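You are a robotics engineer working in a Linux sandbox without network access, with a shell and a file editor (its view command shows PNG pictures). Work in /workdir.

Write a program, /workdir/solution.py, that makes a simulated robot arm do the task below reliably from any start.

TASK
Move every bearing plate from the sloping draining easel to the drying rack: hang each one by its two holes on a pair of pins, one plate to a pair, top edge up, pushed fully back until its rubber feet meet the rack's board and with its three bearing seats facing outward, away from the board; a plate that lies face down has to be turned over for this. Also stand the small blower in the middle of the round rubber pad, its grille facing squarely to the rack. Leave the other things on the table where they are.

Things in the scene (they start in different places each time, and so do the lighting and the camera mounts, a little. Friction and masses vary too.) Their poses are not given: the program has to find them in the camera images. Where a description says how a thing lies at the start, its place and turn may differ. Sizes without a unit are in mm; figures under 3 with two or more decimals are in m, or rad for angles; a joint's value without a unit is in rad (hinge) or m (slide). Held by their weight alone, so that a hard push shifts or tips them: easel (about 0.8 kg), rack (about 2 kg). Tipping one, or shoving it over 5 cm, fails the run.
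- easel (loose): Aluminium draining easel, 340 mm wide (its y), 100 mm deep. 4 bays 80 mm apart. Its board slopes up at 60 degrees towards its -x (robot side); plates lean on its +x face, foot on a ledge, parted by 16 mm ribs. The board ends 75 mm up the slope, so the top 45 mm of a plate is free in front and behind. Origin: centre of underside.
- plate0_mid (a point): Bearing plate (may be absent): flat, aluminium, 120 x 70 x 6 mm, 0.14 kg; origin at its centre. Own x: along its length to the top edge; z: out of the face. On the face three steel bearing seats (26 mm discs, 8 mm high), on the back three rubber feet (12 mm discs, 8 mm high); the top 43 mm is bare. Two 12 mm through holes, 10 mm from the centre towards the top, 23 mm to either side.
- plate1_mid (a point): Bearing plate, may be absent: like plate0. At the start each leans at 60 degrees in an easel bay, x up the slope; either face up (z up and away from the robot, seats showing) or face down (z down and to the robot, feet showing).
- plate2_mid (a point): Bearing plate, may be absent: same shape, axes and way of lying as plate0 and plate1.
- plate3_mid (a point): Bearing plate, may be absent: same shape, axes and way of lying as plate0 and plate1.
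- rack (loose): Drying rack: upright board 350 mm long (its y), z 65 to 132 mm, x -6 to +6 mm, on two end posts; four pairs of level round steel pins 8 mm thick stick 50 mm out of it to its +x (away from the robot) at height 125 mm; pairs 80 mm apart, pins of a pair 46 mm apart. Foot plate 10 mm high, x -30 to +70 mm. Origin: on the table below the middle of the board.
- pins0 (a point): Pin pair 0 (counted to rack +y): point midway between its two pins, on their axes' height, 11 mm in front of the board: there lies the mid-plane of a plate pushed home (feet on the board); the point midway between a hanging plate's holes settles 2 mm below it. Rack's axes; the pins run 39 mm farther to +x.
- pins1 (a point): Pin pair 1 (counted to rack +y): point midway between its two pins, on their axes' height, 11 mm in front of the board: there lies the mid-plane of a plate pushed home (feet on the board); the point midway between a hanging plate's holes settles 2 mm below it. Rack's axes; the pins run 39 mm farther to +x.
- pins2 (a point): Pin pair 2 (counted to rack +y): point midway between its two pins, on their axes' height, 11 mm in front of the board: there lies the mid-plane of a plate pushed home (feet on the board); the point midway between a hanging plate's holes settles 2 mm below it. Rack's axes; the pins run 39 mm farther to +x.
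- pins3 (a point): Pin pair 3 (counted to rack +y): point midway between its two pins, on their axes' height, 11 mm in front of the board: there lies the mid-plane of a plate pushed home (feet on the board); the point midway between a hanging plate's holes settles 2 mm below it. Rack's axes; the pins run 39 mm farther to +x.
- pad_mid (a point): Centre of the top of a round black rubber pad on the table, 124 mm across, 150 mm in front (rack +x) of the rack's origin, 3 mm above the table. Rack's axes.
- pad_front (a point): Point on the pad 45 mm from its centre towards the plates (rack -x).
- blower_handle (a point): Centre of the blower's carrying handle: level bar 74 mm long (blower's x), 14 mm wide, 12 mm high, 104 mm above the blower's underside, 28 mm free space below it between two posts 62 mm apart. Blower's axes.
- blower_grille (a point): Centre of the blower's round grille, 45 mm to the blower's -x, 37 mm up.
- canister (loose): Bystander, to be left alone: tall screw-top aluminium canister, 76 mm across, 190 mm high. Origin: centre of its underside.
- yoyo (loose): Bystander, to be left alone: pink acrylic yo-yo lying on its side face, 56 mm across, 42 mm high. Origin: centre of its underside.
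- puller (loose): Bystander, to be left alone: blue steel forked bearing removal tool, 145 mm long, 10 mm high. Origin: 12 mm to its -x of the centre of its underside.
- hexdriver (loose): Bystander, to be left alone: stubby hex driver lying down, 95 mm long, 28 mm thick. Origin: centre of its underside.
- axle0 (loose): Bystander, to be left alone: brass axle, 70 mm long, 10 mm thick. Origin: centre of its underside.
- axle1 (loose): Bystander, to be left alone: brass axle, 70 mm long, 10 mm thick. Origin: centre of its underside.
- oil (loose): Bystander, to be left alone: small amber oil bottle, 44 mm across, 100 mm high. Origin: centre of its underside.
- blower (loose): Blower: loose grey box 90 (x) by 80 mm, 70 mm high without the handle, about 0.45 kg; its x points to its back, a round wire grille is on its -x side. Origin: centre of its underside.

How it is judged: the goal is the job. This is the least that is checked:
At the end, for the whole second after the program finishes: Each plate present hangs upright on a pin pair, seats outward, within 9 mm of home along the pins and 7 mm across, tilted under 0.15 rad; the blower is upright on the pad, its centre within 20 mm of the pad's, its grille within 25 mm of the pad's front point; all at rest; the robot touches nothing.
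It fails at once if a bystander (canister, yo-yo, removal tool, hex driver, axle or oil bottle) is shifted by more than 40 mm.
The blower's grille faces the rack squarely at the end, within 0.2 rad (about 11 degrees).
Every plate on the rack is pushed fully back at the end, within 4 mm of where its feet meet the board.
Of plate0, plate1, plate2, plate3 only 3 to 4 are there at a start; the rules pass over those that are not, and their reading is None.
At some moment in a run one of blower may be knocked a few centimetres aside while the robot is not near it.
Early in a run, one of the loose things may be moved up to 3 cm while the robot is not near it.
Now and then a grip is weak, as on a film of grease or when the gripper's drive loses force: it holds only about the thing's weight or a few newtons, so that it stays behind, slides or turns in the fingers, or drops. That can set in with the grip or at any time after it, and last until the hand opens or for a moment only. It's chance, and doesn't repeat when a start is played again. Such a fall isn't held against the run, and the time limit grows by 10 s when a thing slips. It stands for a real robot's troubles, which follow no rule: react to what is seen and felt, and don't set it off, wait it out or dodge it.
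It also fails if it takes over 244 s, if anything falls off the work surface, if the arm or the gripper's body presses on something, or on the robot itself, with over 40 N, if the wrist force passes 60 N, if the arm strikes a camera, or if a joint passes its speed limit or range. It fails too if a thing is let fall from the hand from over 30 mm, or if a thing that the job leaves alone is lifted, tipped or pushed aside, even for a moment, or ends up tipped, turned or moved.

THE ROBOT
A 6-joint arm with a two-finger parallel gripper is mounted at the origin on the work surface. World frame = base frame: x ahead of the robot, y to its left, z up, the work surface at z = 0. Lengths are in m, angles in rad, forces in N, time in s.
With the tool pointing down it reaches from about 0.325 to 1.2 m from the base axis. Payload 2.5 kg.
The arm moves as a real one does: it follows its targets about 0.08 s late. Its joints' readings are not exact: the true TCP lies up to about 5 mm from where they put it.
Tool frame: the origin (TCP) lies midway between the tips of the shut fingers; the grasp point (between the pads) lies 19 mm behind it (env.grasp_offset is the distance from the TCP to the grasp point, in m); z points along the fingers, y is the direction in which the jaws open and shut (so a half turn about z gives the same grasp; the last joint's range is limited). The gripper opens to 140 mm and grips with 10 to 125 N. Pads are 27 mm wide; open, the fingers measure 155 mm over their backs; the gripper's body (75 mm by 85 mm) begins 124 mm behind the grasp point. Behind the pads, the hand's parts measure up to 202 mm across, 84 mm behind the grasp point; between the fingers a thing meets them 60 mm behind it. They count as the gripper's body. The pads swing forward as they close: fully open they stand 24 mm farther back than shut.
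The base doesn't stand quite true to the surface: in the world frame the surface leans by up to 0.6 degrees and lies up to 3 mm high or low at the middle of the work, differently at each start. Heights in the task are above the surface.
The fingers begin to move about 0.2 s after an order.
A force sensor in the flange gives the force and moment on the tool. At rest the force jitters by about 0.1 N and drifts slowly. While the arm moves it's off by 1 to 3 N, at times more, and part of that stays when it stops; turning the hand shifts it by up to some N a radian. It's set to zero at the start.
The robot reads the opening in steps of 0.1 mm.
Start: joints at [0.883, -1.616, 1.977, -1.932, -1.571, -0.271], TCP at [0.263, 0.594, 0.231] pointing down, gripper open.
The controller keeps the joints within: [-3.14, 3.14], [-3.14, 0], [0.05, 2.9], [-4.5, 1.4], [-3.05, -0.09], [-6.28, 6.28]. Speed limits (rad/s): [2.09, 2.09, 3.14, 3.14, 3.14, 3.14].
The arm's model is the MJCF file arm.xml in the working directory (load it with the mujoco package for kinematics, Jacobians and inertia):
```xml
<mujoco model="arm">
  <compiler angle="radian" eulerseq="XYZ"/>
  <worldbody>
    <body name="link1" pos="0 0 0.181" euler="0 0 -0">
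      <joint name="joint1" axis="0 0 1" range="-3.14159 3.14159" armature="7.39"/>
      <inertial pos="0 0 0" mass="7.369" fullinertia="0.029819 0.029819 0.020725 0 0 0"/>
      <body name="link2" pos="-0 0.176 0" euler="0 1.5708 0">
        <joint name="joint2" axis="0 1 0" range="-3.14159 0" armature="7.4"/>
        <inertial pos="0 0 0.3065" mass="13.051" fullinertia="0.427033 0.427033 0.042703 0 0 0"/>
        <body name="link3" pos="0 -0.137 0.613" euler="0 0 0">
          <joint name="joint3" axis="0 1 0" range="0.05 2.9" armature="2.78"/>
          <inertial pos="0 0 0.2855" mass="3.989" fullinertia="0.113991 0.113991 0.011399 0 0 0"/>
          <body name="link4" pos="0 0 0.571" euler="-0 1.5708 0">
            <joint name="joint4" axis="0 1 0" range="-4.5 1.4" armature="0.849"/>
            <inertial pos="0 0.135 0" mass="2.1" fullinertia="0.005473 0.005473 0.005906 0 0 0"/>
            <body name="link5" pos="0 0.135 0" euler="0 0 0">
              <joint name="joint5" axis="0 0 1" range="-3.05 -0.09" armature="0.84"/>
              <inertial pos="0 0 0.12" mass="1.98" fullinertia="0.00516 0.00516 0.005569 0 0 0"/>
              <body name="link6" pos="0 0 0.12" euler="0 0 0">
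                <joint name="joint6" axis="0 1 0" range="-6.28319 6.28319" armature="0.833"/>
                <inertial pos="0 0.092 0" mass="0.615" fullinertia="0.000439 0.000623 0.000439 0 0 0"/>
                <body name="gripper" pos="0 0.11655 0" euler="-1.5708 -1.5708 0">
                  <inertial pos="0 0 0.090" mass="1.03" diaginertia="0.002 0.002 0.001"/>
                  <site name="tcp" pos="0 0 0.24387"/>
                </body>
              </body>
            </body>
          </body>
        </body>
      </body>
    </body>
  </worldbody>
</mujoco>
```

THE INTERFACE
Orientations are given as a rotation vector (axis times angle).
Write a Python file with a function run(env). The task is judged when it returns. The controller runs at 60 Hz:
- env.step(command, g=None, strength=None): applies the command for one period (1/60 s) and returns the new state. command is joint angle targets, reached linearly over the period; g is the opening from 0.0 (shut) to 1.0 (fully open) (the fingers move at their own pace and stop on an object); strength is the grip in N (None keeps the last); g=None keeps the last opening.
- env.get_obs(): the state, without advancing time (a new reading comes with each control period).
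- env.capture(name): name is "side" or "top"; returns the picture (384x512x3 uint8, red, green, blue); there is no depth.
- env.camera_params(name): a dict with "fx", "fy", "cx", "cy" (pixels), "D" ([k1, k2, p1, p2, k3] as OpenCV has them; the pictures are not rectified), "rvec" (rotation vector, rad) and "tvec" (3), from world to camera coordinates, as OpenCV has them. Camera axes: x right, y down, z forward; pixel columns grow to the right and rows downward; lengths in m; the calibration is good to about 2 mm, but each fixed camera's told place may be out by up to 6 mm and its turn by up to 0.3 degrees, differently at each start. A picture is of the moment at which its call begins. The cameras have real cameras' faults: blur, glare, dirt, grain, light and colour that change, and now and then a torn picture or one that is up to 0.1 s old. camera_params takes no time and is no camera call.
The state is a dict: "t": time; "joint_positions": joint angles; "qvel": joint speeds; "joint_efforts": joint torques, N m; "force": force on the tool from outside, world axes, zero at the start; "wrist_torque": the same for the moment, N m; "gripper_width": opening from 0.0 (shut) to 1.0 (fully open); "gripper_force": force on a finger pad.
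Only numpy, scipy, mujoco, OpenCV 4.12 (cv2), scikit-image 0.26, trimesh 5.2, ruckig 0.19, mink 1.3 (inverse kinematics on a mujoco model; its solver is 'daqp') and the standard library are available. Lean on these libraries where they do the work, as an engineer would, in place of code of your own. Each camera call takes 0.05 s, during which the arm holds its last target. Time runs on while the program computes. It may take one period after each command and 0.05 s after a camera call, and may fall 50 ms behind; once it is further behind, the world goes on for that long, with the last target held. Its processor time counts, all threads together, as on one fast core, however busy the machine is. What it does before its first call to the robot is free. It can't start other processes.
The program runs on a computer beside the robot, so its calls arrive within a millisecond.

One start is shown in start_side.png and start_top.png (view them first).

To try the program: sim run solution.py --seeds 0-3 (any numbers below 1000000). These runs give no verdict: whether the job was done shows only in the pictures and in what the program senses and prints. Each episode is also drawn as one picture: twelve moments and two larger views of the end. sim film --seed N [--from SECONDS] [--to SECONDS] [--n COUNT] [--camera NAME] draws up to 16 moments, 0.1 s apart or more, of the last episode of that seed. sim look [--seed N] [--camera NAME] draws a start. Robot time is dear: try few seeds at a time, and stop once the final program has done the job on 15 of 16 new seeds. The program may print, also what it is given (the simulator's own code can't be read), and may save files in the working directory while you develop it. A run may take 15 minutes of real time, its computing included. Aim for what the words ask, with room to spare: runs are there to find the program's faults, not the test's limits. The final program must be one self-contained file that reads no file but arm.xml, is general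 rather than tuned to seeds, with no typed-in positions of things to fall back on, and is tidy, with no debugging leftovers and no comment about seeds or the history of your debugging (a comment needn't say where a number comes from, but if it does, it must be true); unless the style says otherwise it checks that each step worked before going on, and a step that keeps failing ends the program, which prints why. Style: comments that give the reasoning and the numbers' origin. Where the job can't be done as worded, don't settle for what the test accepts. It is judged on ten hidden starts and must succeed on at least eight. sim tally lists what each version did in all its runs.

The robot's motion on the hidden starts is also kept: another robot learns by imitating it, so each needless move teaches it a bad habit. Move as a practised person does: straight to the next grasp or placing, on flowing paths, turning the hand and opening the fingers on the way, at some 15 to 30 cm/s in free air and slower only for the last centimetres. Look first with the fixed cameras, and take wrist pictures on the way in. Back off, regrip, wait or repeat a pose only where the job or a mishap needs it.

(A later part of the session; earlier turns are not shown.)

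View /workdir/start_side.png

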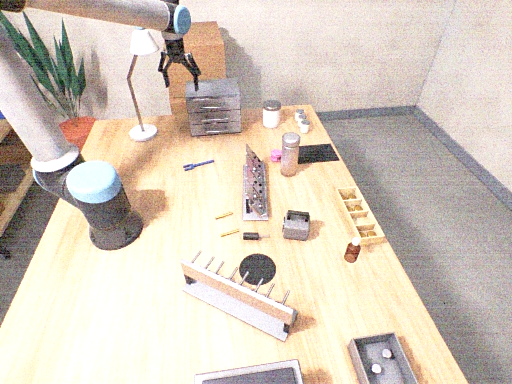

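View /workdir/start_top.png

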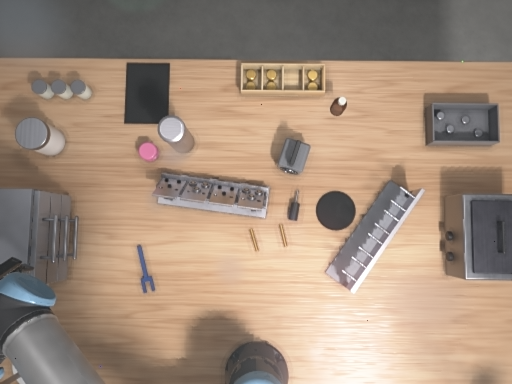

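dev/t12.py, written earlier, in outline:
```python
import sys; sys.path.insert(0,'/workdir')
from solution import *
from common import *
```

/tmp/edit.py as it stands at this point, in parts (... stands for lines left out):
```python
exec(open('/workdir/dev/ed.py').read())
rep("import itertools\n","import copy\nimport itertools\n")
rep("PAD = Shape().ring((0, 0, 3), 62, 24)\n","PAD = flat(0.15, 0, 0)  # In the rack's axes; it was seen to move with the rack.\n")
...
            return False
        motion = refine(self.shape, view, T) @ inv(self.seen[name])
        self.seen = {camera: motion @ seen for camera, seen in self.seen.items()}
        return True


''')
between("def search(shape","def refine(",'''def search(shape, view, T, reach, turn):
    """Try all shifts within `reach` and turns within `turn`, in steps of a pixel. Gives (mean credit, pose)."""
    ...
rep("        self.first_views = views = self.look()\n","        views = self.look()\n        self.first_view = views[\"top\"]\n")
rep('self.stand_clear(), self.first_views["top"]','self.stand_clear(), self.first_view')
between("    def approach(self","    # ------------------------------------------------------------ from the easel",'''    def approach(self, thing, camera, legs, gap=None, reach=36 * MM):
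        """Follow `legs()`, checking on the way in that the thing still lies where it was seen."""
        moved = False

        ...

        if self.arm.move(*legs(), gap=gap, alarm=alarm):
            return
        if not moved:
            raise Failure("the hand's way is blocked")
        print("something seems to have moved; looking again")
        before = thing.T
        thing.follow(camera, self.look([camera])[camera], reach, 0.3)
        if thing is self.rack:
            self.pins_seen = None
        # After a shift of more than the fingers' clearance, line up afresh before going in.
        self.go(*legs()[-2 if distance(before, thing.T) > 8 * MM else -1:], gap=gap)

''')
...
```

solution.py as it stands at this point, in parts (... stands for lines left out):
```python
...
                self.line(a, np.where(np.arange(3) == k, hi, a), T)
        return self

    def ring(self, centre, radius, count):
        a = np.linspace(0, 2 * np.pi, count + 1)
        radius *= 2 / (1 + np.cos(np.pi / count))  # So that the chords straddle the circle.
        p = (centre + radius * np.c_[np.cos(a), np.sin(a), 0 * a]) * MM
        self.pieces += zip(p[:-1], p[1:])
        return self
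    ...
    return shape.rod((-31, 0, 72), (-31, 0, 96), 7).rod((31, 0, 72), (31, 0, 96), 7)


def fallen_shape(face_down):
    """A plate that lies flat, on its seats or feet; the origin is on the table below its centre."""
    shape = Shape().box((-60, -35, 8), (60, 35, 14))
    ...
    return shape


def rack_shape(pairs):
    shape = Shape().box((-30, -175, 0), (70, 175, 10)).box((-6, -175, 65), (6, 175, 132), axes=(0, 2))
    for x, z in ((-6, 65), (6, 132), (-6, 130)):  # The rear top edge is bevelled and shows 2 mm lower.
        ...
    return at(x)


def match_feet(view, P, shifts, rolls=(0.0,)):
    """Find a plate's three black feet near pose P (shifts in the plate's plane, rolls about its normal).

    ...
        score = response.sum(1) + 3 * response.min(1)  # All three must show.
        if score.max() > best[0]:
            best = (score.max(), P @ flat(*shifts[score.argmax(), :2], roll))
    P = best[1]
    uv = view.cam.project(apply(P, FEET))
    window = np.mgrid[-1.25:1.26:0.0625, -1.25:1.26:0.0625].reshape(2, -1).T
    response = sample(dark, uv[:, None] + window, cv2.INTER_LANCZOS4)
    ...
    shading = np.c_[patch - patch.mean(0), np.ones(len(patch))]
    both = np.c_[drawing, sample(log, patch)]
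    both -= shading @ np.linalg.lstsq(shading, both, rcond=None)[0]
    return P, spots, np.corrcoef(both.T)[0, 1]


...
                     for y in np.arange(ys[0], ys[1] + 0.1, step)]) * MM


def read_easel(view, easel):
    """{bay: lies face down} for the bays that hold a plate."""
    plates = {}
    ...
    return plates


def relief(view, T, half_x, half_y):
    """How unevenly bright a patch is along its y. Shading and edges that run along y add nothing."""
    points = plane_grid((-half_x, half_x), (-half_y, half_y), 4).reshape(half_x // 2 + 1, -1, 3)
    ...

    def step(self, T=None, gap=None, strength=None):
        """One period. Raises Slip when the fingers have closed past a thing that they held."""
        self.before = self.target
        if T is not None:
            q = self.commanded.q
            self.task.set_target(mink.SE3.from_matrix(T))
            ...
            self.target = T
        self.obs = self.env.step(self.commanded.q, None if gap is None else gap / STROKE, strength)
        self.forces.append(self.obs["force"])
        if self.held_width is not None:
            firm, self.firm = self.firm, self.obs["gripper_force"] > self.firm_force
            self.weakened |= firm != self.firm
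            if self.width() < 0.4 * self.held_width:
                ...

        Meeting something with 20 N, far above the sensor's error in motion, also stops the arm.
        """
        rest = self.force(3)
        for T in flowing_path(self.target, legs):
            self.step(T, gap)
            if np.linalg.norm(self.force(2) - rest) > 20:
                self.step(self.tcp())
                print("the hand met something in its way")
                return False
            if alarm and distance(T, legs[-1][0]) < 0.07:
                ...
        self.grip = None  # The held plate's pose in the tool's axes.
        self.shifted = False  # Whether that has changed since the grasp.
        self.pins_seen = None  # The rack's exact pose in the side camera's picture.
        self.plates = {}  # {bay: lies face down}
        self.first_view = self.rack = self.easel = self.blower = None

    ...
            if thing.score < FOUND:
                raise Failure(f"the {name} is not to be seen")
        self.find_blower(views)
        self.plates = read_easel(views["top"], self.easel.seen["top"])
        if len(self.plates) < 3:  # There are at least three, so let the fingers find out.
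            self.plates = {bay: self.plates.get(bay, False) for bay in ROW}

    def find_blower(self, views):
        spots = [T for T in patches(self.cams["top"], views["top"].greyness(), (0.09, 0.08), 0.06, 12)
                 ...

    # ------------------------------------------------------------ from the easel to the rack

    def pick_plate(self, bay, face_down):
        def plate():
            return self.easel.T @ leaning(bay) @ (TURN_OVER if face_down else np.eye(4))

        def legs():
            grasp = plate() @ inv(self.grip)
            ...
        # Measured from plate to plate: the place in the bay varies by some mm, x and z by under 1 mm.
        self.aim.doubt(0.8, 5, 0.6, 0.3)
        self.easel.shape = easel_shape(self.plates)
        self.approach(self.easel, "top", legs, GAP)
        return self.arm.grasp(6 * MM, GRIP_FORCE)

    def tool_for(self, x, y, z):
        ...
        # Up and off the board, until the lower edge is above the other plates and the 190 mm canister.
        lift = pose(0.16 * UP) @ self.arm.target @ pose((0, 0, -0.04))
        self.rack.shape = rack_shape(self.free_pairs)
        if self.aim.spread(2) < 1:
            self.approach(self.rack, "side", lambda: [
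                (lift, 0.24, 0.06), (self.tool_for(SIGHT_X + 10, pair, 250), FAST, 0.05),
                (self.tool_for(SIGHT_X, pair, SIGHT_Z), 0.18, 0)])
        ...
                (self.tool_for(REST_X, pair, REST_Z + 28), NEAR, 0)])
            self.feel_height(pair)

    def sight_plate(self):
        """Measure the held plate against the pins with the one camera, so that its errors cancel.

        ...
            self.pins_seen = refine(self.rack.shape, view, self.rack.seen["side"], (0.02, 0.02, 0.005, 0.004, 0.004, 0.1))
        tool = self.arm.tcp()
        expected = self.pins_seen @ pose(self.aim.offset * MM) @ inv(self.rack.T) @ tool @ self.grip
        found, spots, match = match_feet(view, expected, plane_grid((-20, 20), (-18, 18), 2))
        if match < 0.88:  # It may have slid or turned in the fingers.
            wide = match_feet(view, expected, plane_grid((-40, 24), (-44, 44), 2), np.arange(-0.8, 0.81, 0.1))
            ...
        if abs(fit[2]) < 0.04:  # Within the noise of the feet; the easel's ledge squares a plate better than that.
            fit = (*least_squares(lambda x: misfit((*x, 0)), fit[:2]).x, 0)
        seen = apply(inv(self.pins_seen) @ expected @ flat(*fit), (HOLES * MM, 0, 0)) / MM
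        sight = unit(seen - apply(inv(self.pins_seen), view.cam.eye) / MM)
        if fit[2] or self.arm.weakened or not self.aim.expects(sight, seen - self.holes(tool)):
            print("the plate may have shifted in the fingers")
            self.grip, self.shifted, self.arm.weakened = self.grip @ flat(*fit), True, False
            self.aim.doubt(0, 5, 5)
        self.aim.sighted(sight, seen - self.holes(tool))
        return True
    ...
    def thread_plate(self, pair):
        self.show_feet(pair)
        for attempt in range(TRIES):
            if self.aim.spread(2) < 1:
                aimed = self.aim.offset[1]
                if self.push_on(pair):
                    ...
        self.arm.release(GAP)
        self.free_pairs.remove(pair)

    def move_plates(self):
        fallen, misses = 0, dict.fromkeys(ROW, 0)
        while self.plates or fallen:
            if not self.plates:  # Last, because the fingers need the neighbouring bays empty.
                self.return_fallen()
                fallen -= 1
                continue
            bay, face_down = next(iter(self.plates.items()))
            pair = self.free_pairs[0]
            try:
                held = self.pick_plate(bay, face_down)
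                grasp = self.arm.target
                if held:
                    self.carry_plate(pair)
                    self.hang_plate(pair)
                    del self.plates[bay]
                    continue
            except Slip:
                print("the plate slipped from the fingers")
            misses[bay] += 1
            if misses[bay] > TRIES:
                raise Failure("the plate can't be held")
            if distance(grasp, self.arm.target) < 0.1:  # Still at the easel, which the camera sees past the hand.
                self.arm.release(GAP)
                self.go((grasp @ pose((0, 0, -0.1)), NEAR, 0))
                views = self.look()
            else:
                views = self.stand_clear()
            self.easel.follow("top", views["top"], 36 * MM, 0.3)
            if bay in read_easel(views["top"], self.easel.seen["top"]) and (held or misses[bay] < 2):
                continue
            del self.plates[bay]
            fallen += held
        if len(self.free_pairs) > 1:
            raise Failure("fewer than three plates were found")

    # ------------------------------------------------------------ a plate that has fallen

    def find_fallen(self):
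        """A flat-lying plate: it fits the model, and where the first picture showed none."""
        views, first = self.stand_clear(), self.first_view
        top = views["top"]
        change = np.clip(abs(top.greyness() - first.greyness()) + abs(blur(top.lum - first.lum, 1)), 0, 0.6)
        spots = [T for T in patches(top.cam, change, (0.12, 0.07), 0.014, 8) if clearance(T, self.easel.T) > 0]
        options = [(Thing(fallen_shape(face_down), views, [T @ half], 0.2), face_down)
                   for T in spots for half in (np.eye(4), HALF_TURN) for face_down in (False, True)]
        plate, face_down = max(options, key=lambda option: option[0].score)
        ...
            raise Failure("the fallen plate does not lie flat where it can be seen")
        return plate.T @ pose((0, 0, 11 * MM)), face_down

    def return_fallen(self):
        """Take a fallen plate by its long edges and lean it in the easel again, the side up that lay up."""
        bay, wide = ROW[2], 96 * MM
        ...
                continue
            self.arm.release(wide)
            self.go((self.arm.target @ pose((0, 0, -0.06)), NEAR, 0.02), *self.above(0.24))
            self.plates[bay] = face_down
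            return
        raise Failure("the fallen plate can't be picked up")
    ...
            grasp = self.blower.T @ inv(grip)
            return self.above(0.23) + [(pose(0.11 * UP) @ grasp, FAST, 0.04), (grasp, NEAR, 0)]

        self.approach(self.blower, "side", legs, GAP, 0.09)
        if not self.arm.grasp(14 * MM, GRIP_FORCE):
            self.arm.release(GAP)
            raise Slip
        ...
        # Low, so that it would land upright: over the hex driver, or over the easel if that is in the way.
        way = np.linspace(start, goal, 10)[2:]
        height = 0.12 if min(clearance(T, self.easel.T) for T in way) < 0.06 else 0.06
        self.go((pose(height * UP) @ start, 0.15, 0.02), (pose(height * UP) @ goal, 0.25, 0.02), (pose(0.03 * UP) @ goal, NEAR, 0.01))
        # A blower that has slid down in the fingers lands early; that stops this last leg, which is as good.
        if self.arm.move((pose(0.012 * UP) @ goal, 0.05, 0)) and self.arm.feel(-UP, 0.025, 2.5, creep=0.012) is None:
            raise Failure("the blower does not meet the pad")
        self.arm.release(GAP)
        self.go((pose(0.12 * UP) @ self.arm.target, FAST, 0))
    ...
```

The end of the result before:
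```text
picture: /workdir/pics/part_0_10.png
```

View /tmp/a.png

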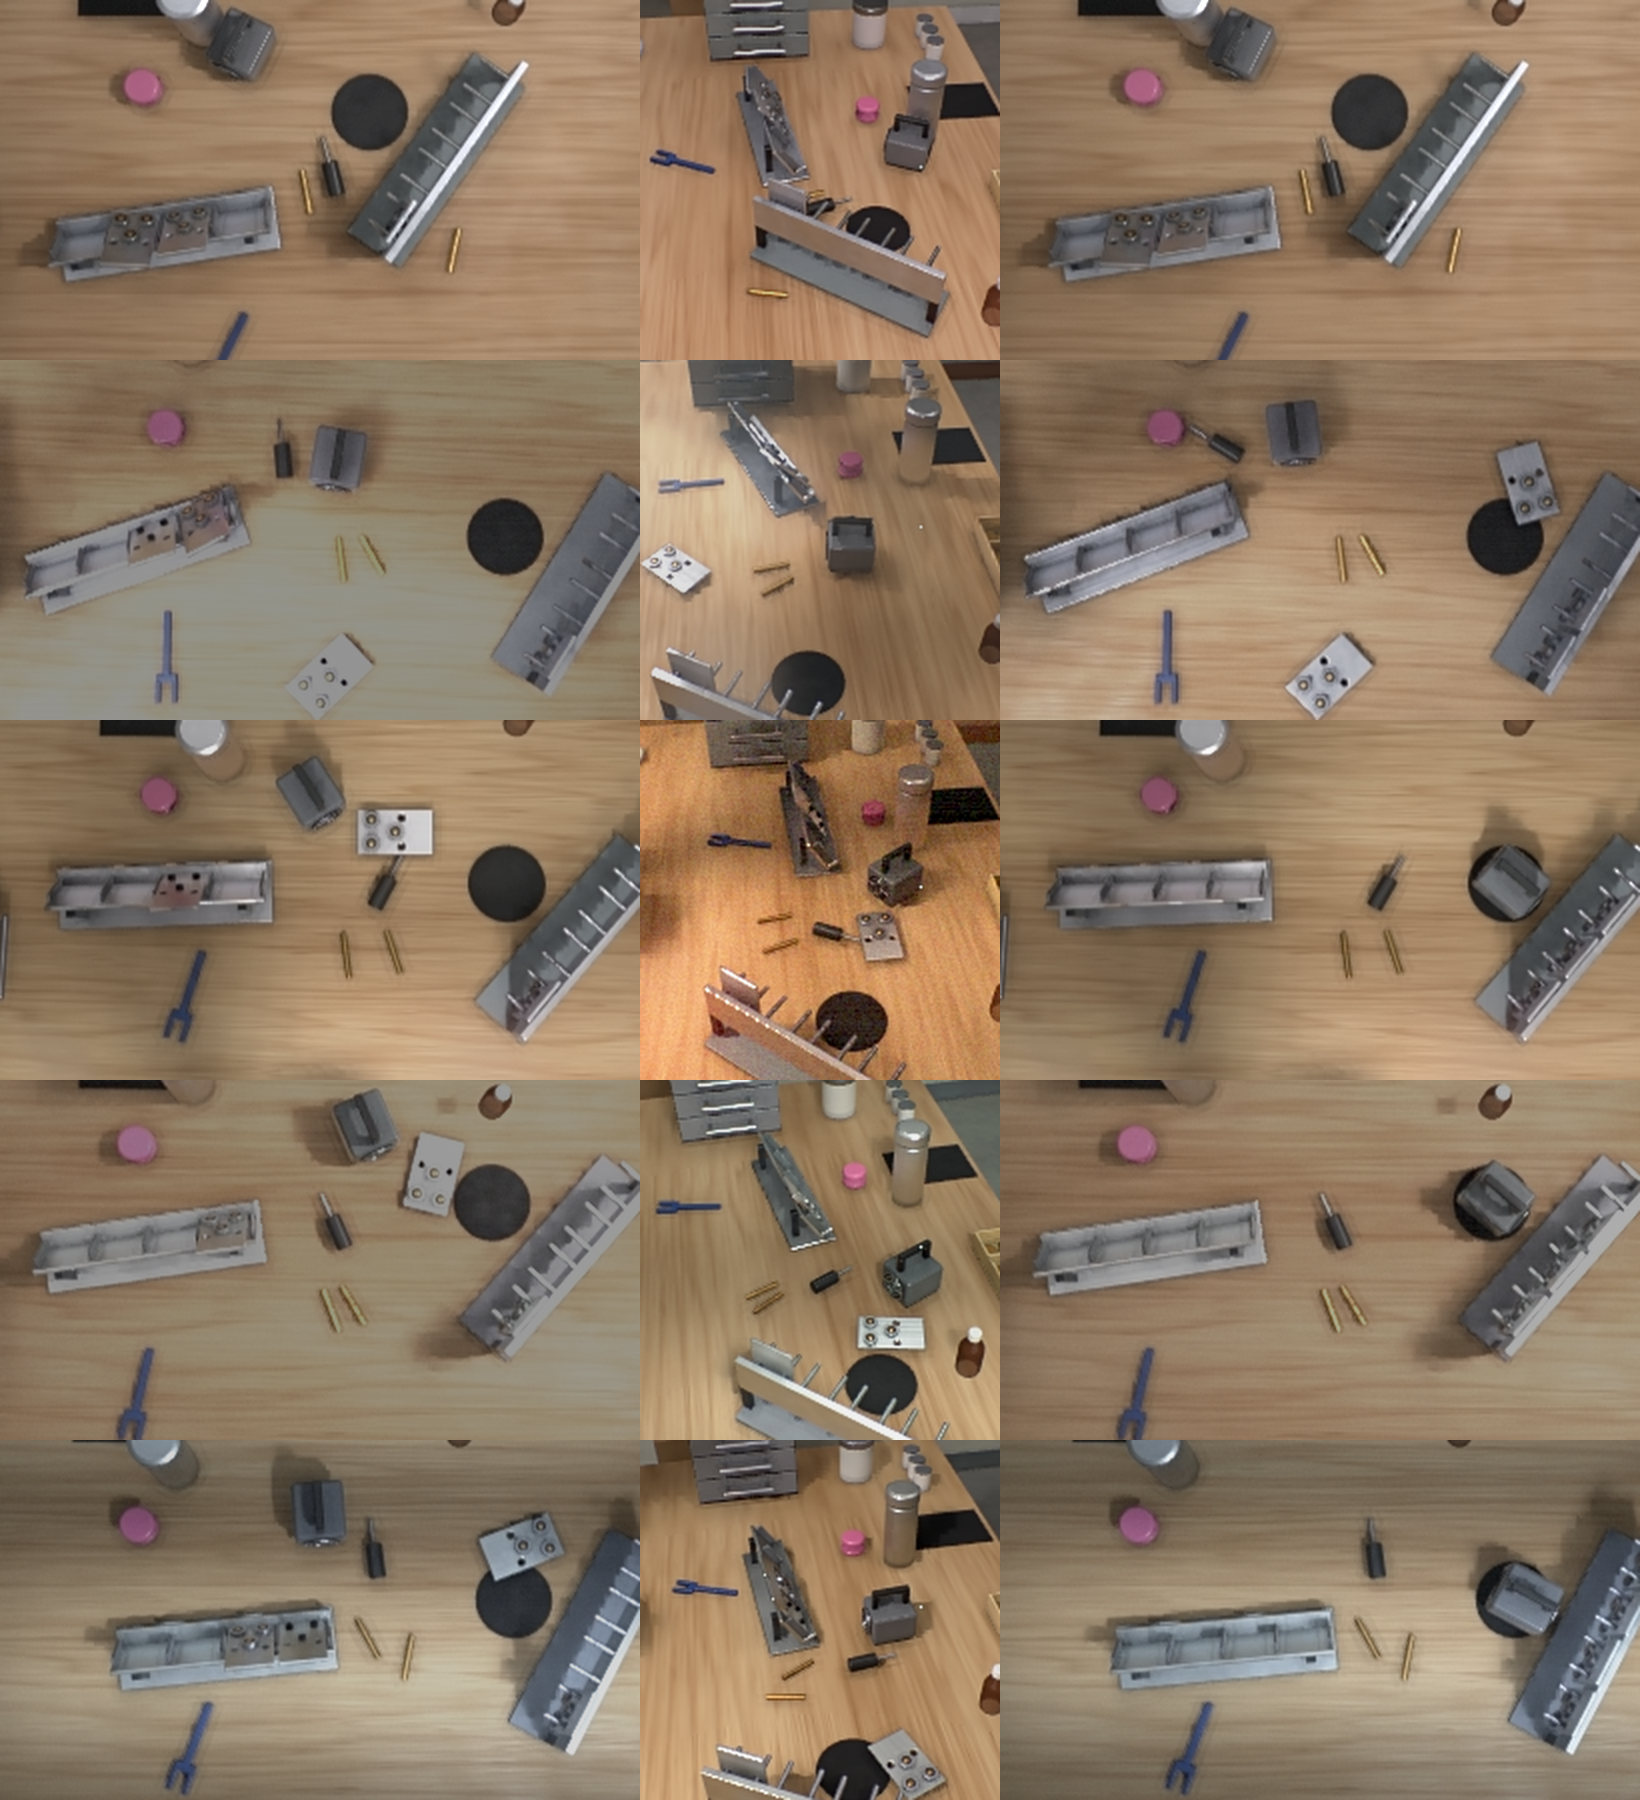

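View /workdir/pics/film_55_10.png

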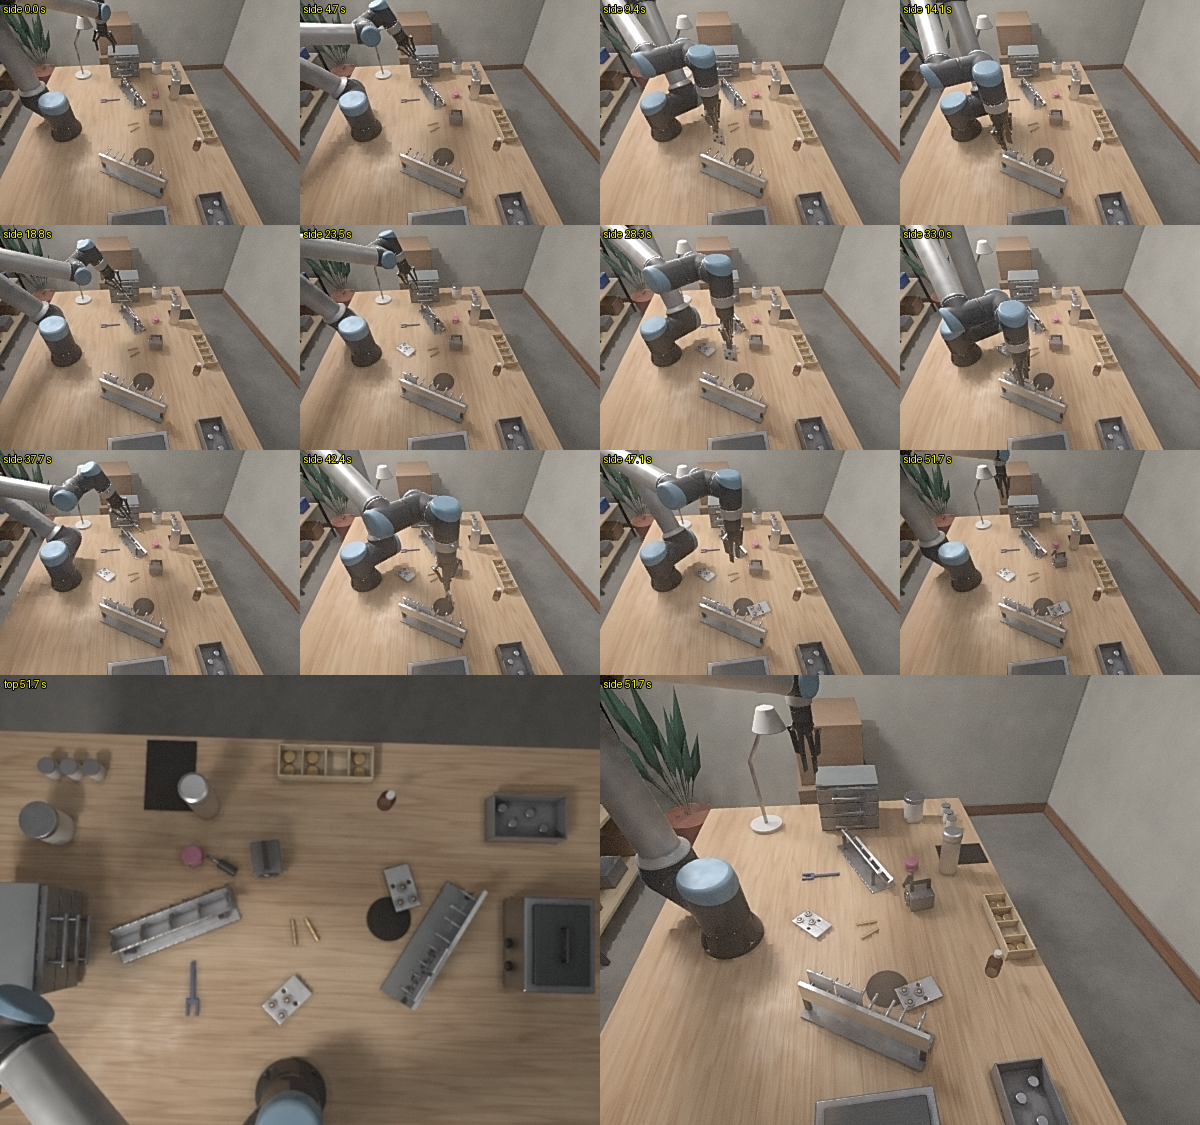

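```bash
cd /workdir/dev; cat > t22.py <<'E'
from t12 import *
import os;os.chdir('/workdir')
o=[]
for s,b,sb in((19,(110,200,200,270),(200,130,290,200)),(10,(140,160,230,230),(205,130,295,200))):
    L=pickle.load(open(f'data/r_{s}.pkl','rb'));P=[p for p in L['pics'] if p[0]=='']
    f=lambda n,b:zoom(np.mean([p[2] for p in P if p[1]==n],0),*b,8)
    o.append(np.hstack([f('top',b),f('side',sb)]))
P=[p for p in L['pics'] if p[0]=='sight_plate'][-12::3]
o.append(np.hstack([zoom(p[2],230,190,290,290,6) for p in P]))
cv2.imwrite('/tmp/a.png',np.vstack(o))
E
python t22.py
```

View /tmp/a.png

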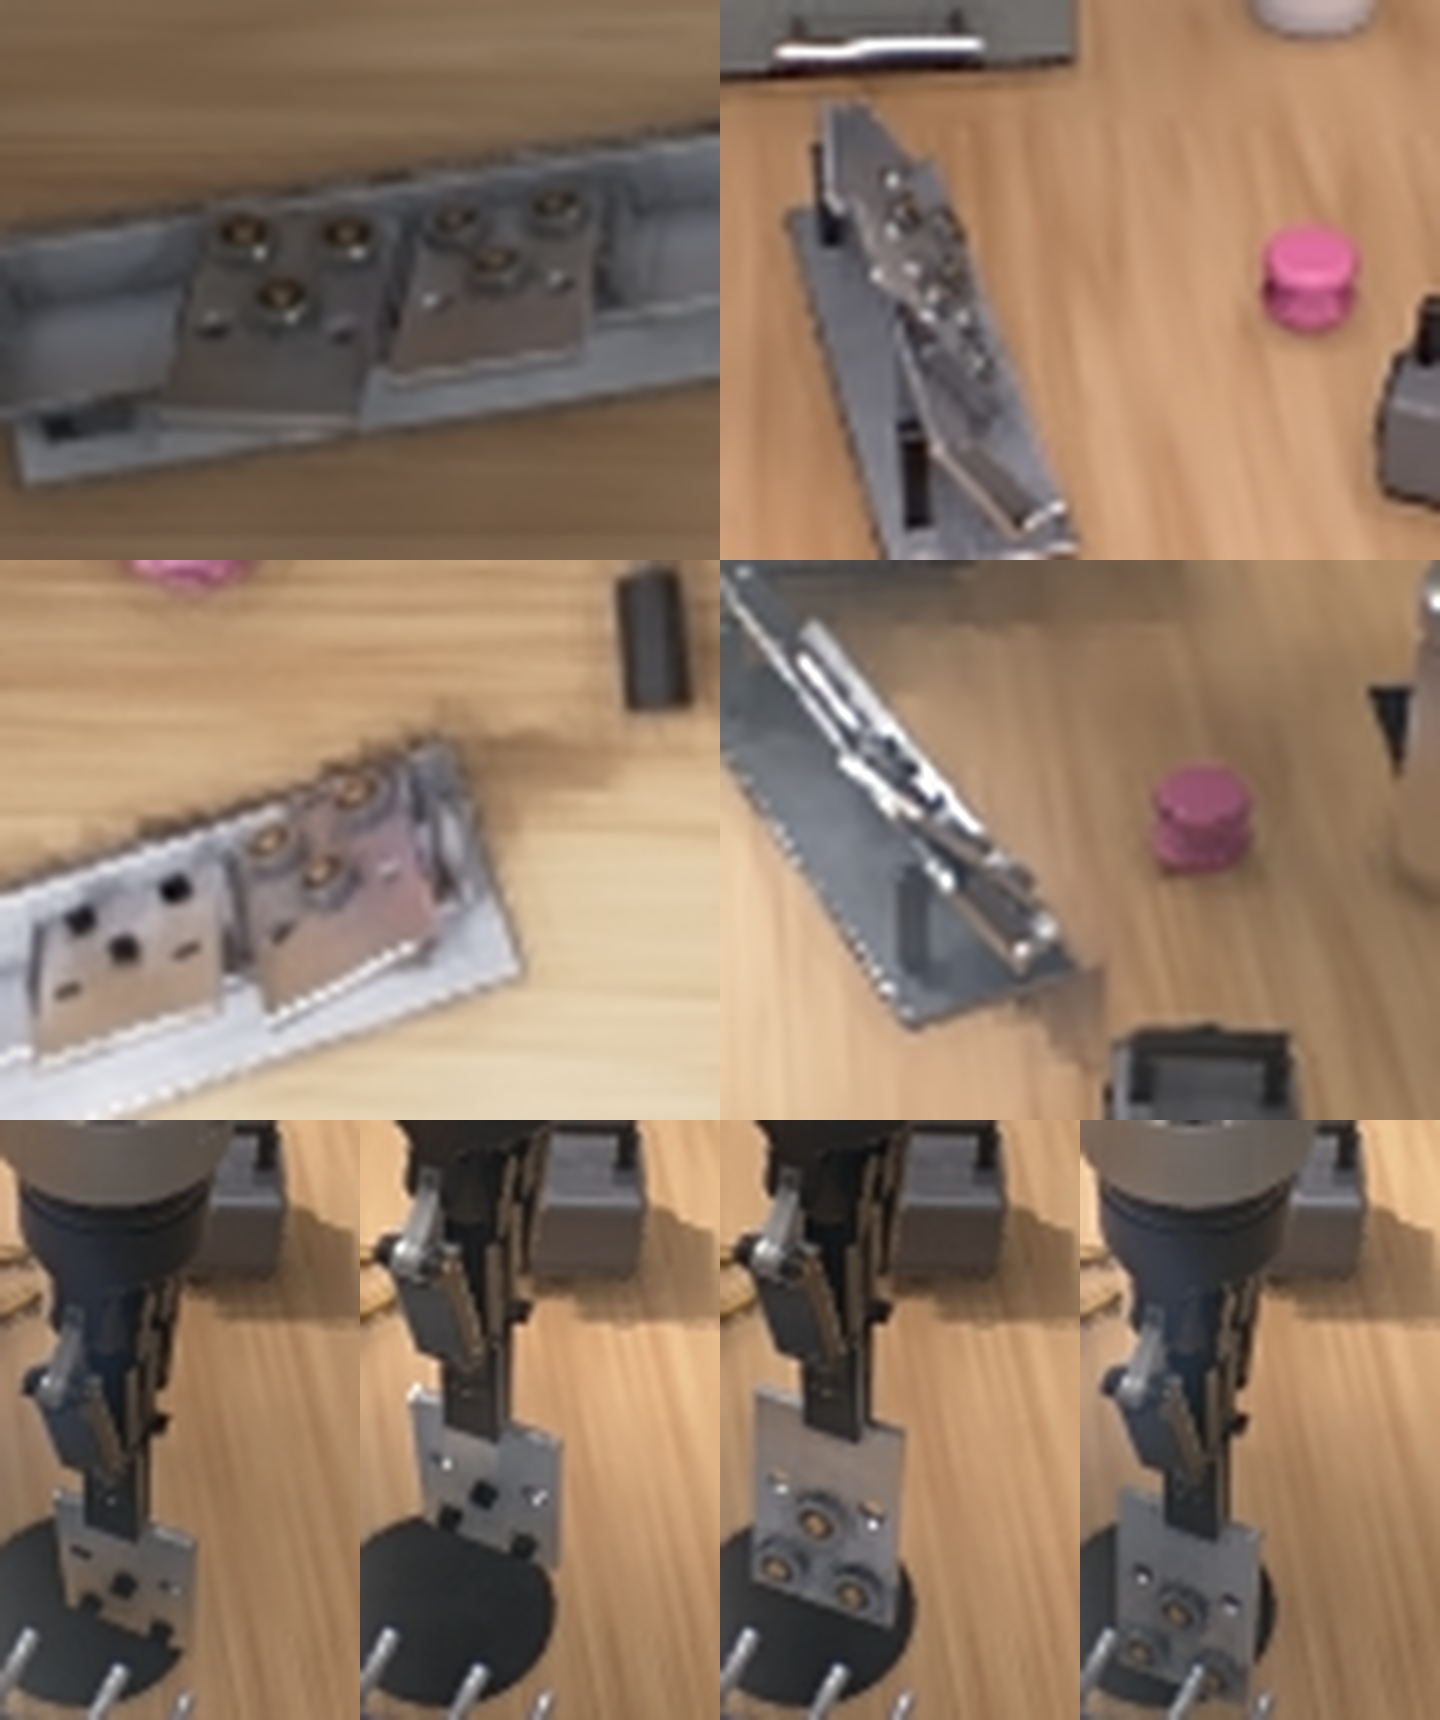

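```bash
cd /workdir; cat > /tmp/edit.py <<'E'
exec(open('/workdir/dev/ed.py').read())
between("def fallen_shape","def rack_shape",'''def plate_shape(T=np.eye(4)):
    """A plate at T, either side up: the seats' bores lie opposite the feet and look as wide."""
    shape = Shape().box((-60, -35, -3), (60, 35, 3), T)
    for x, y, _ in FEET / MM:
        shape.ring((x, y, 10), 6, 6, T)
    return shape


''')
rep("def ring(self, centre, radius, count)","def ring(self, centre, radius, count, T=np.eye(4))")
rep("p = (centre + radius * np.c_[np.cos(a), np.sin(a), 0 * a]) * MM","p = apply(T, (centre + radius * np.c_[np.cos(a), np.sin(a), 0 * a]) * MM)")
between("def match_feet","    P = best[1]",'''def in_fingers(x, y, roll=0.0, pitch=0.0):
    """A plate's displacement between the pads: a shift in its plane, and turns about the pads' middle."""
    pads = pose((46 * MM, 0, 0))
    return pose((x, y, 0)) @ pads @ pose(rotvec=(0, pitch, roll)) @ inv(pads)


def match_feet(view, P, shifts, turns=((0, 0),)):
    """Find a plate's three black feet near pose P, trying `shifts` in its plane and (roll, pitch) `turns`.

    Gives the displacement found, the feet's pixels, and the correlation of the picture with a drawing
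    of the feet, which stays high behind dirt and glare where their contrast is low.
    """
    log = np.log(view.lum + 0.1)
    dark = blur(log, 1.75) - blur(log, 1.25)  # Peaks on dark spots some 4 pixels across.
    best = (-np.inf, None)
    for turn in turns:
        feet = apply(in_fingers(0, 0, *turn), FEET) + shifts[:, None]
        response = sample(dark, view.cam.project(apply(P, feet)))
        score = response.sum(1) + 3 * response.min(1)  # All three must show.
        if score.max() > best[0]:
            best = (score.max(), (*shifts[score.argmax(), :2], *turn))
''')
rep("    P = best[1]\n","    P = P @ in_fingers(*best[1])\n")
rep("return P, spots, np.corrcoef","return best[1], spots, np.corrcoef")
between("        found, spots, match = match_feet(view, expected","        sight = unit(seen",'''        fit, spots, match = match_feet(view, expected, plane_grid((-20, 20), (-20, 20), 2))
        if match < 0.88:  # It may have slid or turned in the fingers.
            turns = itertools.product(np.arange(-0.7, 0.71, 0.1), (-0.2, -0.1, 0, 0.1, 0.2))
            wide = match_feet(view, expected, plane_grid((-30, 24), (-24, 24), 2), turns)
            fit, spots, match = max((fit, spots, match), wide, key=lambda result: result[2])
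        if match < FEET_SEEN:
            return False

        def misfit(x):
            return (view.cam.project(apply(expected @ in_fingers(*x), FEET)) - spots).ravel()

        # Turns within the noise of the feet's places are dropped: the easel squares a plate better than that.
        fit = least_squares(misfit, fit).x
        free = np.array([True, True, abs(fit[2]) > 0.04, abs(fit[3]) > 0.07])
        fit = least_squares(lambda x: misfit(x * free), fit).x * free
        seen = apply(inv(self.pins_seen) @ expected @ in_fingers(*fit), (HOLES * MM, 0, 0)) / MM
''')
rep("if fit[2] or self.arm.weakened","if free[2:].any() or self.arm.weakened")
rep("self.grip @ flat(*fit), True, False\n            self.aim.doubt(0, 5, 5)","self.grip @ in_fingers(*fit), True, False\n            self.aim.doubt(1, 5, 5)")
between("def read_easel","def relief",'''def feet_show(view, P):
    """Whether the plate at P, whose z is taken as the side in sight, shows its feet."""
    return match_feet(view, P @ TURN_OVER, plane_grid((-4, 12), (-6, 6), 1))[2] > FEET_SEEN


def read_bay(view, easel, bay):
    """The pose (easel's axes) of the plate in a bay, or None."""
    P = leaning(bay)
    if feet_show(view, easel @ P):
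        return P @ TURN_OVER
    # On start pictures the relief of seats was 0.069 or more, that of an empty bay under 0.03.
    return P if relief(view, easel @ P @ pose((-16 * MM, 0, 5 * MM)), 28, 20) > 0.04 else None


def reread_bay(view, easel, bay):
    """Like read_bay, for a plate that a jolt may have left leaning flatter or askew."""
    if read_bay(view, easel, bay) is None:
        return None
    P = leaning(bay)
    square = search(plate_shape(P), view, easel, 3 * MM, 0)[0]
    score, best = 0.0, P
    for turn in itertools.product(np.linspace(-0.24, 0.24, 7), np.linspace(0, 0.32, 5), np.linspace(-0.2, 0.2, 5)):
        fit, T = search(plate_shape(P @ pose(rotvec=turn)), view, easel, 12 * MM, 0)
        if fit > score:
            score, best = fit, inv(easel) @ T @ P @ pose(rotvec=turn)
    if score > 1.12 * square:
        # One camera gives no depth: along its line of sight, the plate's middle still lies on the board.
        sight = best[:3, 3] - apply(inv(easel), view.cam.eye)
        P = pose(sight * ((P - best)[:3, 3] @ P[:3, 2] + 3 * MM) / (sight @ P[:3, 2])) @ best
    return P @ TURN_OVER if feet_show(view, easel @ (best if score > 1.12 * square else P)) else P


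''')
rep("self.plates = {}  # {bay: lies face down}","self.plates = {}  # {bay: the plate's pose in the easel's axes}")
rep('''        self.plates = read_easel(views["top"], self.easel.seen["top"])
        if len(self.plates) < 3:  # There are at least three, so let the fingers find out.
            self.plates = {bay: self.plates.get(bay, False) for bay in ROW}
''','''        self.plates = {bay: P for bay in ROW if (P := read_bay(views["top"], self.easel.seen["top"], bay)) is not None}
        if len(self.plates) < 3:  # There are at least three, so let the fingers find out.
            self.plates = {bay: self.plates.get(bay, leaning(bay)) for bay in ROW}
''')
rep('''    def pick_plate(self, bay, face_down):
        def plate():
            return self.easel.T @ leaning(bay) @ (TURN_OVER if face_down else np.eye(4))
''','''    def pick_plate(self, bay, gap):
        def plate():
            return self.easel.T @ self.plates[bay]
''')
rep('''        self.approach(self.easel, "top", legs, GAP)
        return self.arm.grasp(6 * MM, GRIP_FORCE)''','''        return self.approach(self.easel, "top", legs, gap) and self.arm.grasp(6 * MM, GRIP_FORCE)''')
rep('''checking on the way in that the thing still lies where it was seen."""''','''checking on the way in that the thing still lies where it was seen. False if blocked."""''')
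rep('''            return
        if not moved:
            raise Failure("the hand's way is blocked")
''','''            return True
        if not moved:
            return False
''')
rep("        self.go(*legs()[-2 if distance","        return self.arm.move(*legs()[-2 if distance")
between("        if self.aim.spread(2) < 1:\n            self.approach","    def sight_plate",'''        # The camera looks down too steeply to give the height to 2 mm: unless that is known, go by the pins' tops.
        touch_first = self.aim.spread(2) > 1

        def legs():
            if touch_first:
                return [(lift, 0.24, 0.06), (self.tool_for(REST_X + 15, pair, REST_Z + 70), FAST, 0.03),
                        (self.tool_for(REST_X, pair, REST_Z + 28), NEAR, 0)]
            return [(lift, 0.24, 0.06), (self.tool_for(SIGHT_X + 10, pair, 250), FAST, 0.05),
                    (self.tool_for(SIGHT_X, pair, SIGHT_Z), 0.18, 0)]

        if not self.approach(self.rack, "side", legs):
            raise Failure("the plate's way to the rack is blocked")
        if touch_first:
            self.feel_height(pair)

''')
between("    def move_plates","    # ------------------------------------------------------------ a plate that has fallen",'''    def move_plates(self):
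        fallen, misses = 0, dict.fromkeys(ROW, 0)
        while self.plates or fallen:
            if not self.plates:  # Last, because the fingers need the neighbouring bays empty.
                self.return_fallen()
                fallen -= 1
                continue
            bay, pair, held = next(iter(self.plates)), self.free_pairs[0], False
            # A mishap leaves the plates' places less sure, so the fingers then open wider.
            gap = GAP + 20 * MM * any(misses.values())
            try:
                if held := self.pick_plate(bay, gap):
                    self.carry_plate(pair)
                    self.hang_plate(pair)
                    del self.plates[bay]
                    continue
                print("the fingers got no plate")
            except Slip:
                print("the plate slipped from the fingers")
            misses[bay] += 1
            if misses[bay] > TRIES:
                raise Failure("the plate can't be held")
            count = len(self.plates)
            self.reread_easel(self.easel.T @ self.plates[bay] @ inv(self.grip))
            if not held and misses[bay] > 1 and count + fallen + len(ROW) - len(self.free_pairs) == len(ROW):
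                self.plates.pop(bay, None)  # Twice nothing, and there may be just three: the picture misled.
            elif held:
                fallen += count - len(self.plates)
        if len(self.free_pairs) > 1:
            raise Failure("fewer than three plates were found")

    def reread_easel(self, grasp):
        """After a miss or a slip: which of the plates are still in their bays, and how they lie now."""
        if distance(grasp, self.arm.target) < 0.12:  # Still at the easel, which the camera sees past the hand.
            self.arm.release(GAP)
            self.go((grasp @ pose((0, 0, -0.12)), NEAR, 0))
            self.arm.hold(0.15)
            view = self.look(["top"])["top"]
        else:
            view = self.stand_clear()["top"]
        if self.easel.seems_moved("top", view):
            self.easel.follow("top", view, 36 * MM, 0.3)
        self.plates = {bay: P for bay in self.plates if (P := reread_bay(view, self.easel.seen["top"], bay)) is not None}

''')
between("        options = [(Thing(fallen","    def return_fallen",'''        lying = pose((0, 0, 11 * MM))  # On its 8 mm feet or seats.
        plate = Thing(plate_shape(lying), views, [T @ half for T in spots for half in (np.eye(4), HALF_TURN)], 0.2)
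        if plate.score < FOUND:
            raise Failure("the fallen plate does not lie flat where it can be seen")
        return plate.T @ lying, feet_show(top, plate.seen["top"] @ lying)

''')
rep("self.plates[bay] = face_down","self.plates[bay] = leaning(bay) @ (TURN_OVER if face_down else np.eye(4))")
rep('''        self.approach(self.blower, "side", legs, GAP, 0.09)
        if not self.arm.grasp(14 * MM, GRIP_FORCE):''','''        if not (self.approach(self.blower, "side", legs, GAP, 0.1) and self.arm.grasp(14 * MM, GRIP_FORCE)):''')
between("        self.before = self.target\n        if T is not None:","        if self.held_width is not None:\n            firm",'''        self.before, q = self.target, self.commanded.q
        if T is not None:
            self.task.set_target(mink.SE3.from_matrix(T))
            for _ in range(2):
                move = mink.solve_ik(self.commanded, [self.task], 1.0, "daqp", 1e-8, limits=self.limits)
                self.commanded.integrate_inplace(move, 1.0)
            if np.abs(self.task.compute_error(self.commanded)).max() > 5 * MM:
                raise Failure("the hand's goal is out of reach")
            self.target = T
        periods = 1 + int(np.abs((self.commanded.q - q) / JOINT_STEP).max())  # More than one if a joint would race.
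        for joints in np.linspace(q, self.commanded.q, periods + 1)[1:]:
            self.obs = self.env.step(joints, None if gap is None else gap / STROKE, strength)
        self.forces.append(self.obs["force"])
''')
rep('''        rest = self.force(3)
        for T in flowing_path(self.target, legs):
            self.step(T, gap)
            if np.linalg.norm(self.force(2) - rest) > 20:
                self.step(self.tcp())
''','''        rest, trail = self.force(3), [self.target] * 7
        for T in flowing_path(self.target, legs):
            self.step(T, gap)
            trail.append(T)
            if np.linalg.norm(self.force(2) - rest) > 20:
                for back in trail[-7:-16:-1]:  # The arm is five periods behind: retrace from just before that.
                    self.step(back)
                self.hold(0.2)
''')
rep('''        # A blower that has slid down in the fingers lands early; that stops this last leg, which is as good.
        if self.arm.move((pose(0.012 * UP) @ goal, 0.05, 0)) and self.arm.feel(-UP, 0.025, 2.5, creep=0.012) is None:
''','''        # It may have slid down in the fingers and land early, so the force is watched from 3 cm up.
        if self.arm.feel(-UP, 0.045, 2.5, 0.012, lambda gone: 0.04 if gone < 0.016 else 0.012) is None:
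''')
rep("(pose(0.03 * UP) @ goal, NEAR, 0.01))","\n                (pose(0.028 * UP) @ goal, NEAR, 0))")
s=s.replace("0.25, 0.02), \n","0.25, 0.02),\n")
save()
E
python /tmp/edit.py; cd dev; cat > t23.py <<'E'
from t12 import *
import os,time;os.chdir('/workdir')
no=np.zeros((0,4));out=[]
def draw(v,sh,T):
    u,w=v.cam.project(T[:3,3]).astype(int);im=cv2.resize((v.lum[w-22:w+22,u-22:u+22]*120).clip(0,255).astype(np.uint8),None,fx=7,fy=7,interpolation=cv2.INTER_CUBIC)[...,None].repeat(3,2)
    for p in v.cam.project(apply(T,sh.seen(T,v)))[:,::2].reshape(-1,2): cv2.circle(im,tuple(((p-(u-22,w-22)+.5)*7).astype(int).tolist()),1,(0,255,0),-1)
    out.append(im)
for s in(19,10,6,4,12,20):
    L=pickle.load(open(f'data/r_{s}.pkl','rb'));cam={n:Camera(L['par'][n]) for n in L['par']}
    V={n:View(cam[n],[p[2] for p in L['pics'] if p[0]=='survey' and p[1]==n],no) for n in cam}
    E=Thing(easel_shape(ROW),V,[T for T in patches(cam['top'],V['top'].greyness(),(.1,.35),.02,3) if T[1,3]>0],.06)
    W={n:View(cam[n],[p[2] for p in L['pics'] if p[0]=='' and p[1]==n][:3],no) for n in cam};v=W['top']
    for b in ROW:
        t=time.process_time();P=reread_bay(v,E.seen['top'],b)
        if P is not None:
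            down=P[2,2]<0;Q=P@TURN_OVER if down else P;d=inv(leaning(b))@Q
            print(s,b,down,d[:3,3]*1e3,np.degrees(cv2.Rodrigues(d[:3,:3])[0].ravel()),round(time.process_time()-t,2))
            if abs(d-np.eye(4)).max()>1e-6: draw(v,plate_shape(),E.seen['top']@Q);draw(W['side'],plate_shape(),E.seen['side']@Q)
    if s in(10,4,12,20):
        top,first=W['top'],V['top']
        change = np.clip(abs(top.greyness() - first.greyness()) + abs(blur(top.lum - first.lum, 1)), 0, 0.6)
        spots = [T for T in patches(top.cam, change, (0.12, 0.07), 0.014, 8) if clearance(T, E.T) > 0]
        ly=pose((0,0,.011));o=[Thing(plate_shape(ly),W,[T@h],.2) for T in spots for h in(np.eye(4),HALF_TURN)];o.sort(key=lambda t:-t.score)
        print('  fallen',np.round([x.score for x in o[:4]],2).tolist(),match_feet(top,o[0].seen['top']@ly@TURN_OVER,plane_grid((-4, 12), (-6, 6), 1))[2]);draw(top,plate_shape(),o[0].seen['top']@ly)
out+=[out[0]*0]*(-len(out)%5);cv2.imwrite('/tmp/a.png',np.vstack([np.hstack(out[i:i+5]) for i in range(0,len(out),5)]))
# in-hand fits on all logged sightings
import glob
for f in sorted(glob.glob('data/r_*.pkl')):
    L=pickle.load(open(f,'rb'));o=[]
    for e in L['ev']:
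      if e['name']=='sight_plate':
        view=View(Camera(L['par']['side']),[p[2] for p in L['pics'][e['npic']-3:e['npic']]],no)
        ex=e['rack']['side']@pose(e['aim'][:3]*MM)@inv(e['R'])@e['tcp']@e['grip']
        r=match_feet(view,ex,plane_grid((-20,20),(-20,20),2))
        if r[2]<.88: r=max(r,match_feet(view,ex,plane_grid((-30,24),(-24,24),2),itertools.product(np.arange(-0.7, 0.71, 0.1), (-0.2, -0.1, 0, 0.1, 0.2))),key=lambda r:r[2])
        x=least_squares(lambda x:(view.cam.project(apply(ex@in_fingers(*x),FEET))-r[1]).ravel(),r[0]).x
        o.append('%.2f(%.2f %.2f)'%(r[2],x[2],x[3]))
    print(f[5:-4],' '.join(o))
E
OMP_NUM_THREADS=1 python t23.py
```

View /tmp/a.png

```text
19 40 False [ 4.5 -1.6  3. ] [-13.8   4.6  -0. ] 0.27
19 -40 False [0. 0. 0.] [0. 0. 0.] 0.28
10 -40 True [0. 0. 0.] [0. 0. 0.] 0.32
10 -120 False [-31.  -10.7   3. ] [13.8 -0.  -5.7] 0.29
  fallen [0.62, 0.52, 0.46, 0.44] 0.30995375034981615
6 40 False [0. 0. 0.] [0. 0. 0.] 0.29
6 -40 True [0. 0. 0.] [0. 0. 0.] 0.28
4 -40 True [0. 0. 0.] [0. 0. 0.] 0.29
  fallen [0.69, 0.55, 0.52, 0.5] 0.5780727742567374
12 -120 False [0. 0. 0.] [0. 0. 0.] 0.31
  fallen [0.74, 0.58, 0.51, 0.47] 0.3081729619209638
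20 -40 False [0. 0. 0.] [0. 0. 0.] 0.29
20 -120 True [0. 0. 0.] [0. 0. 0.] 0.29
  fallen [0.72, 0.58, 0.51, 0.49] 0.5802154652277942
r_0 0.94(-0.01 -0.01) 0.94(0.00 0.01) 0.94(0.01 0.01) 0.93(-0.03 0.02) 0.94(-0.00 0.02)
r_1 0.90(-0.01 0.00) 0.90(-0.02 0.04) 0.91(-0.02 0.03) 0.92(-0.03 0.01)
r_10 0.92(-0.01 -0.02) 0.95(0.00 0.01) 0.87(0.04 0.15) 0.91(0.02 0.15) 0.55(-0.24 -0.19) 0.72(-0.36 0.24)
r_11 0.94(0.02 0.00) 0.93(0.01 0.01) 0.95(-0.01 0.02) 0.96(-0.01 -0.01)
r_12 0.96(0.01 -0.00) 0.95(-0.01 0.00) 0.30(0.18 -0.33) 0.58(-0.01 0.01) 0.96(-0.02 0.01) 0.95(-0.01 0.04)
r_13 0.93(-0.01 -0.04) 0.92(0.01 -0.01) 0.96(0.00 0.00) 0.96(-0.01 0.01) 0.96(-0.01 0.01)
r_14 0.92(0.02 -0.00) 0.92(0.02 0.01) 0.95(-0.02 0.03) 0.93(0.00 -0.01)
r_16 0.93(-0.02 -0.03) 0.95(-0.00 0.02) 0.95(-0.01 0.03) 0.96(0.00 0.04) 0.95(-0.02 0.02)
r_19 0.93(-0.00 0.03)
r_2 0.94(-0.00 -0.01) 0.93(-0.01 0.02) 0.94(-0.00 0.01) 0.95(0.00 0.03) 0.95(-0.02 0.01) 0.95(-0.02 0.02)
r_20 0.95(-0.03 -0.03) 0.94(-0.02 -0.02) 0.96(-0.01 0.05) 0.60(0.02 -0.01) 0.57(-0.00 -0.03) 0.95(-0.01 0.00) 0.97(-0.00 -0.01) 0.96(-0.01 -0.01)
r_3 0.92(-0.01 0.01) 0.93(-0.01 0.05) 0.93(-0.01 0.04) 0.90(0.01 0.06) 0.88(-0.01 0.02)
r_4 0.93(-0.01 -0.01) 0.94(0.01 0.01) 0.94(-0.02 0.02)
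r_5 0.94(-0.01 -0.02) 0.94(-0.01 0.00) 0.95(-0.01 0.01) 0.96(-0.01 0.01) 0.97(-0.00 -0.03)
r_6 0.93(-0.01 -0.02) 0.93(-0.00 0.02) 0.94(-0.03 0.02)
r_7 0.93(-0.01 0.01) 0.94(-0.02 0.02) 0.94(-0.00 0.02) 0.96(-0.01 -0.01)
r_8 0.94(0.01 -0.02) 0.93(-0.01 -0.00) 0.94(-0.00 0.02) 0.96(-0.00 0.02)
r_9 0.94(0.01 -0.01) 0.93(0.02 0.02) 0.95(0.01 0.04) 0.96(-0.01 -0.01)
```

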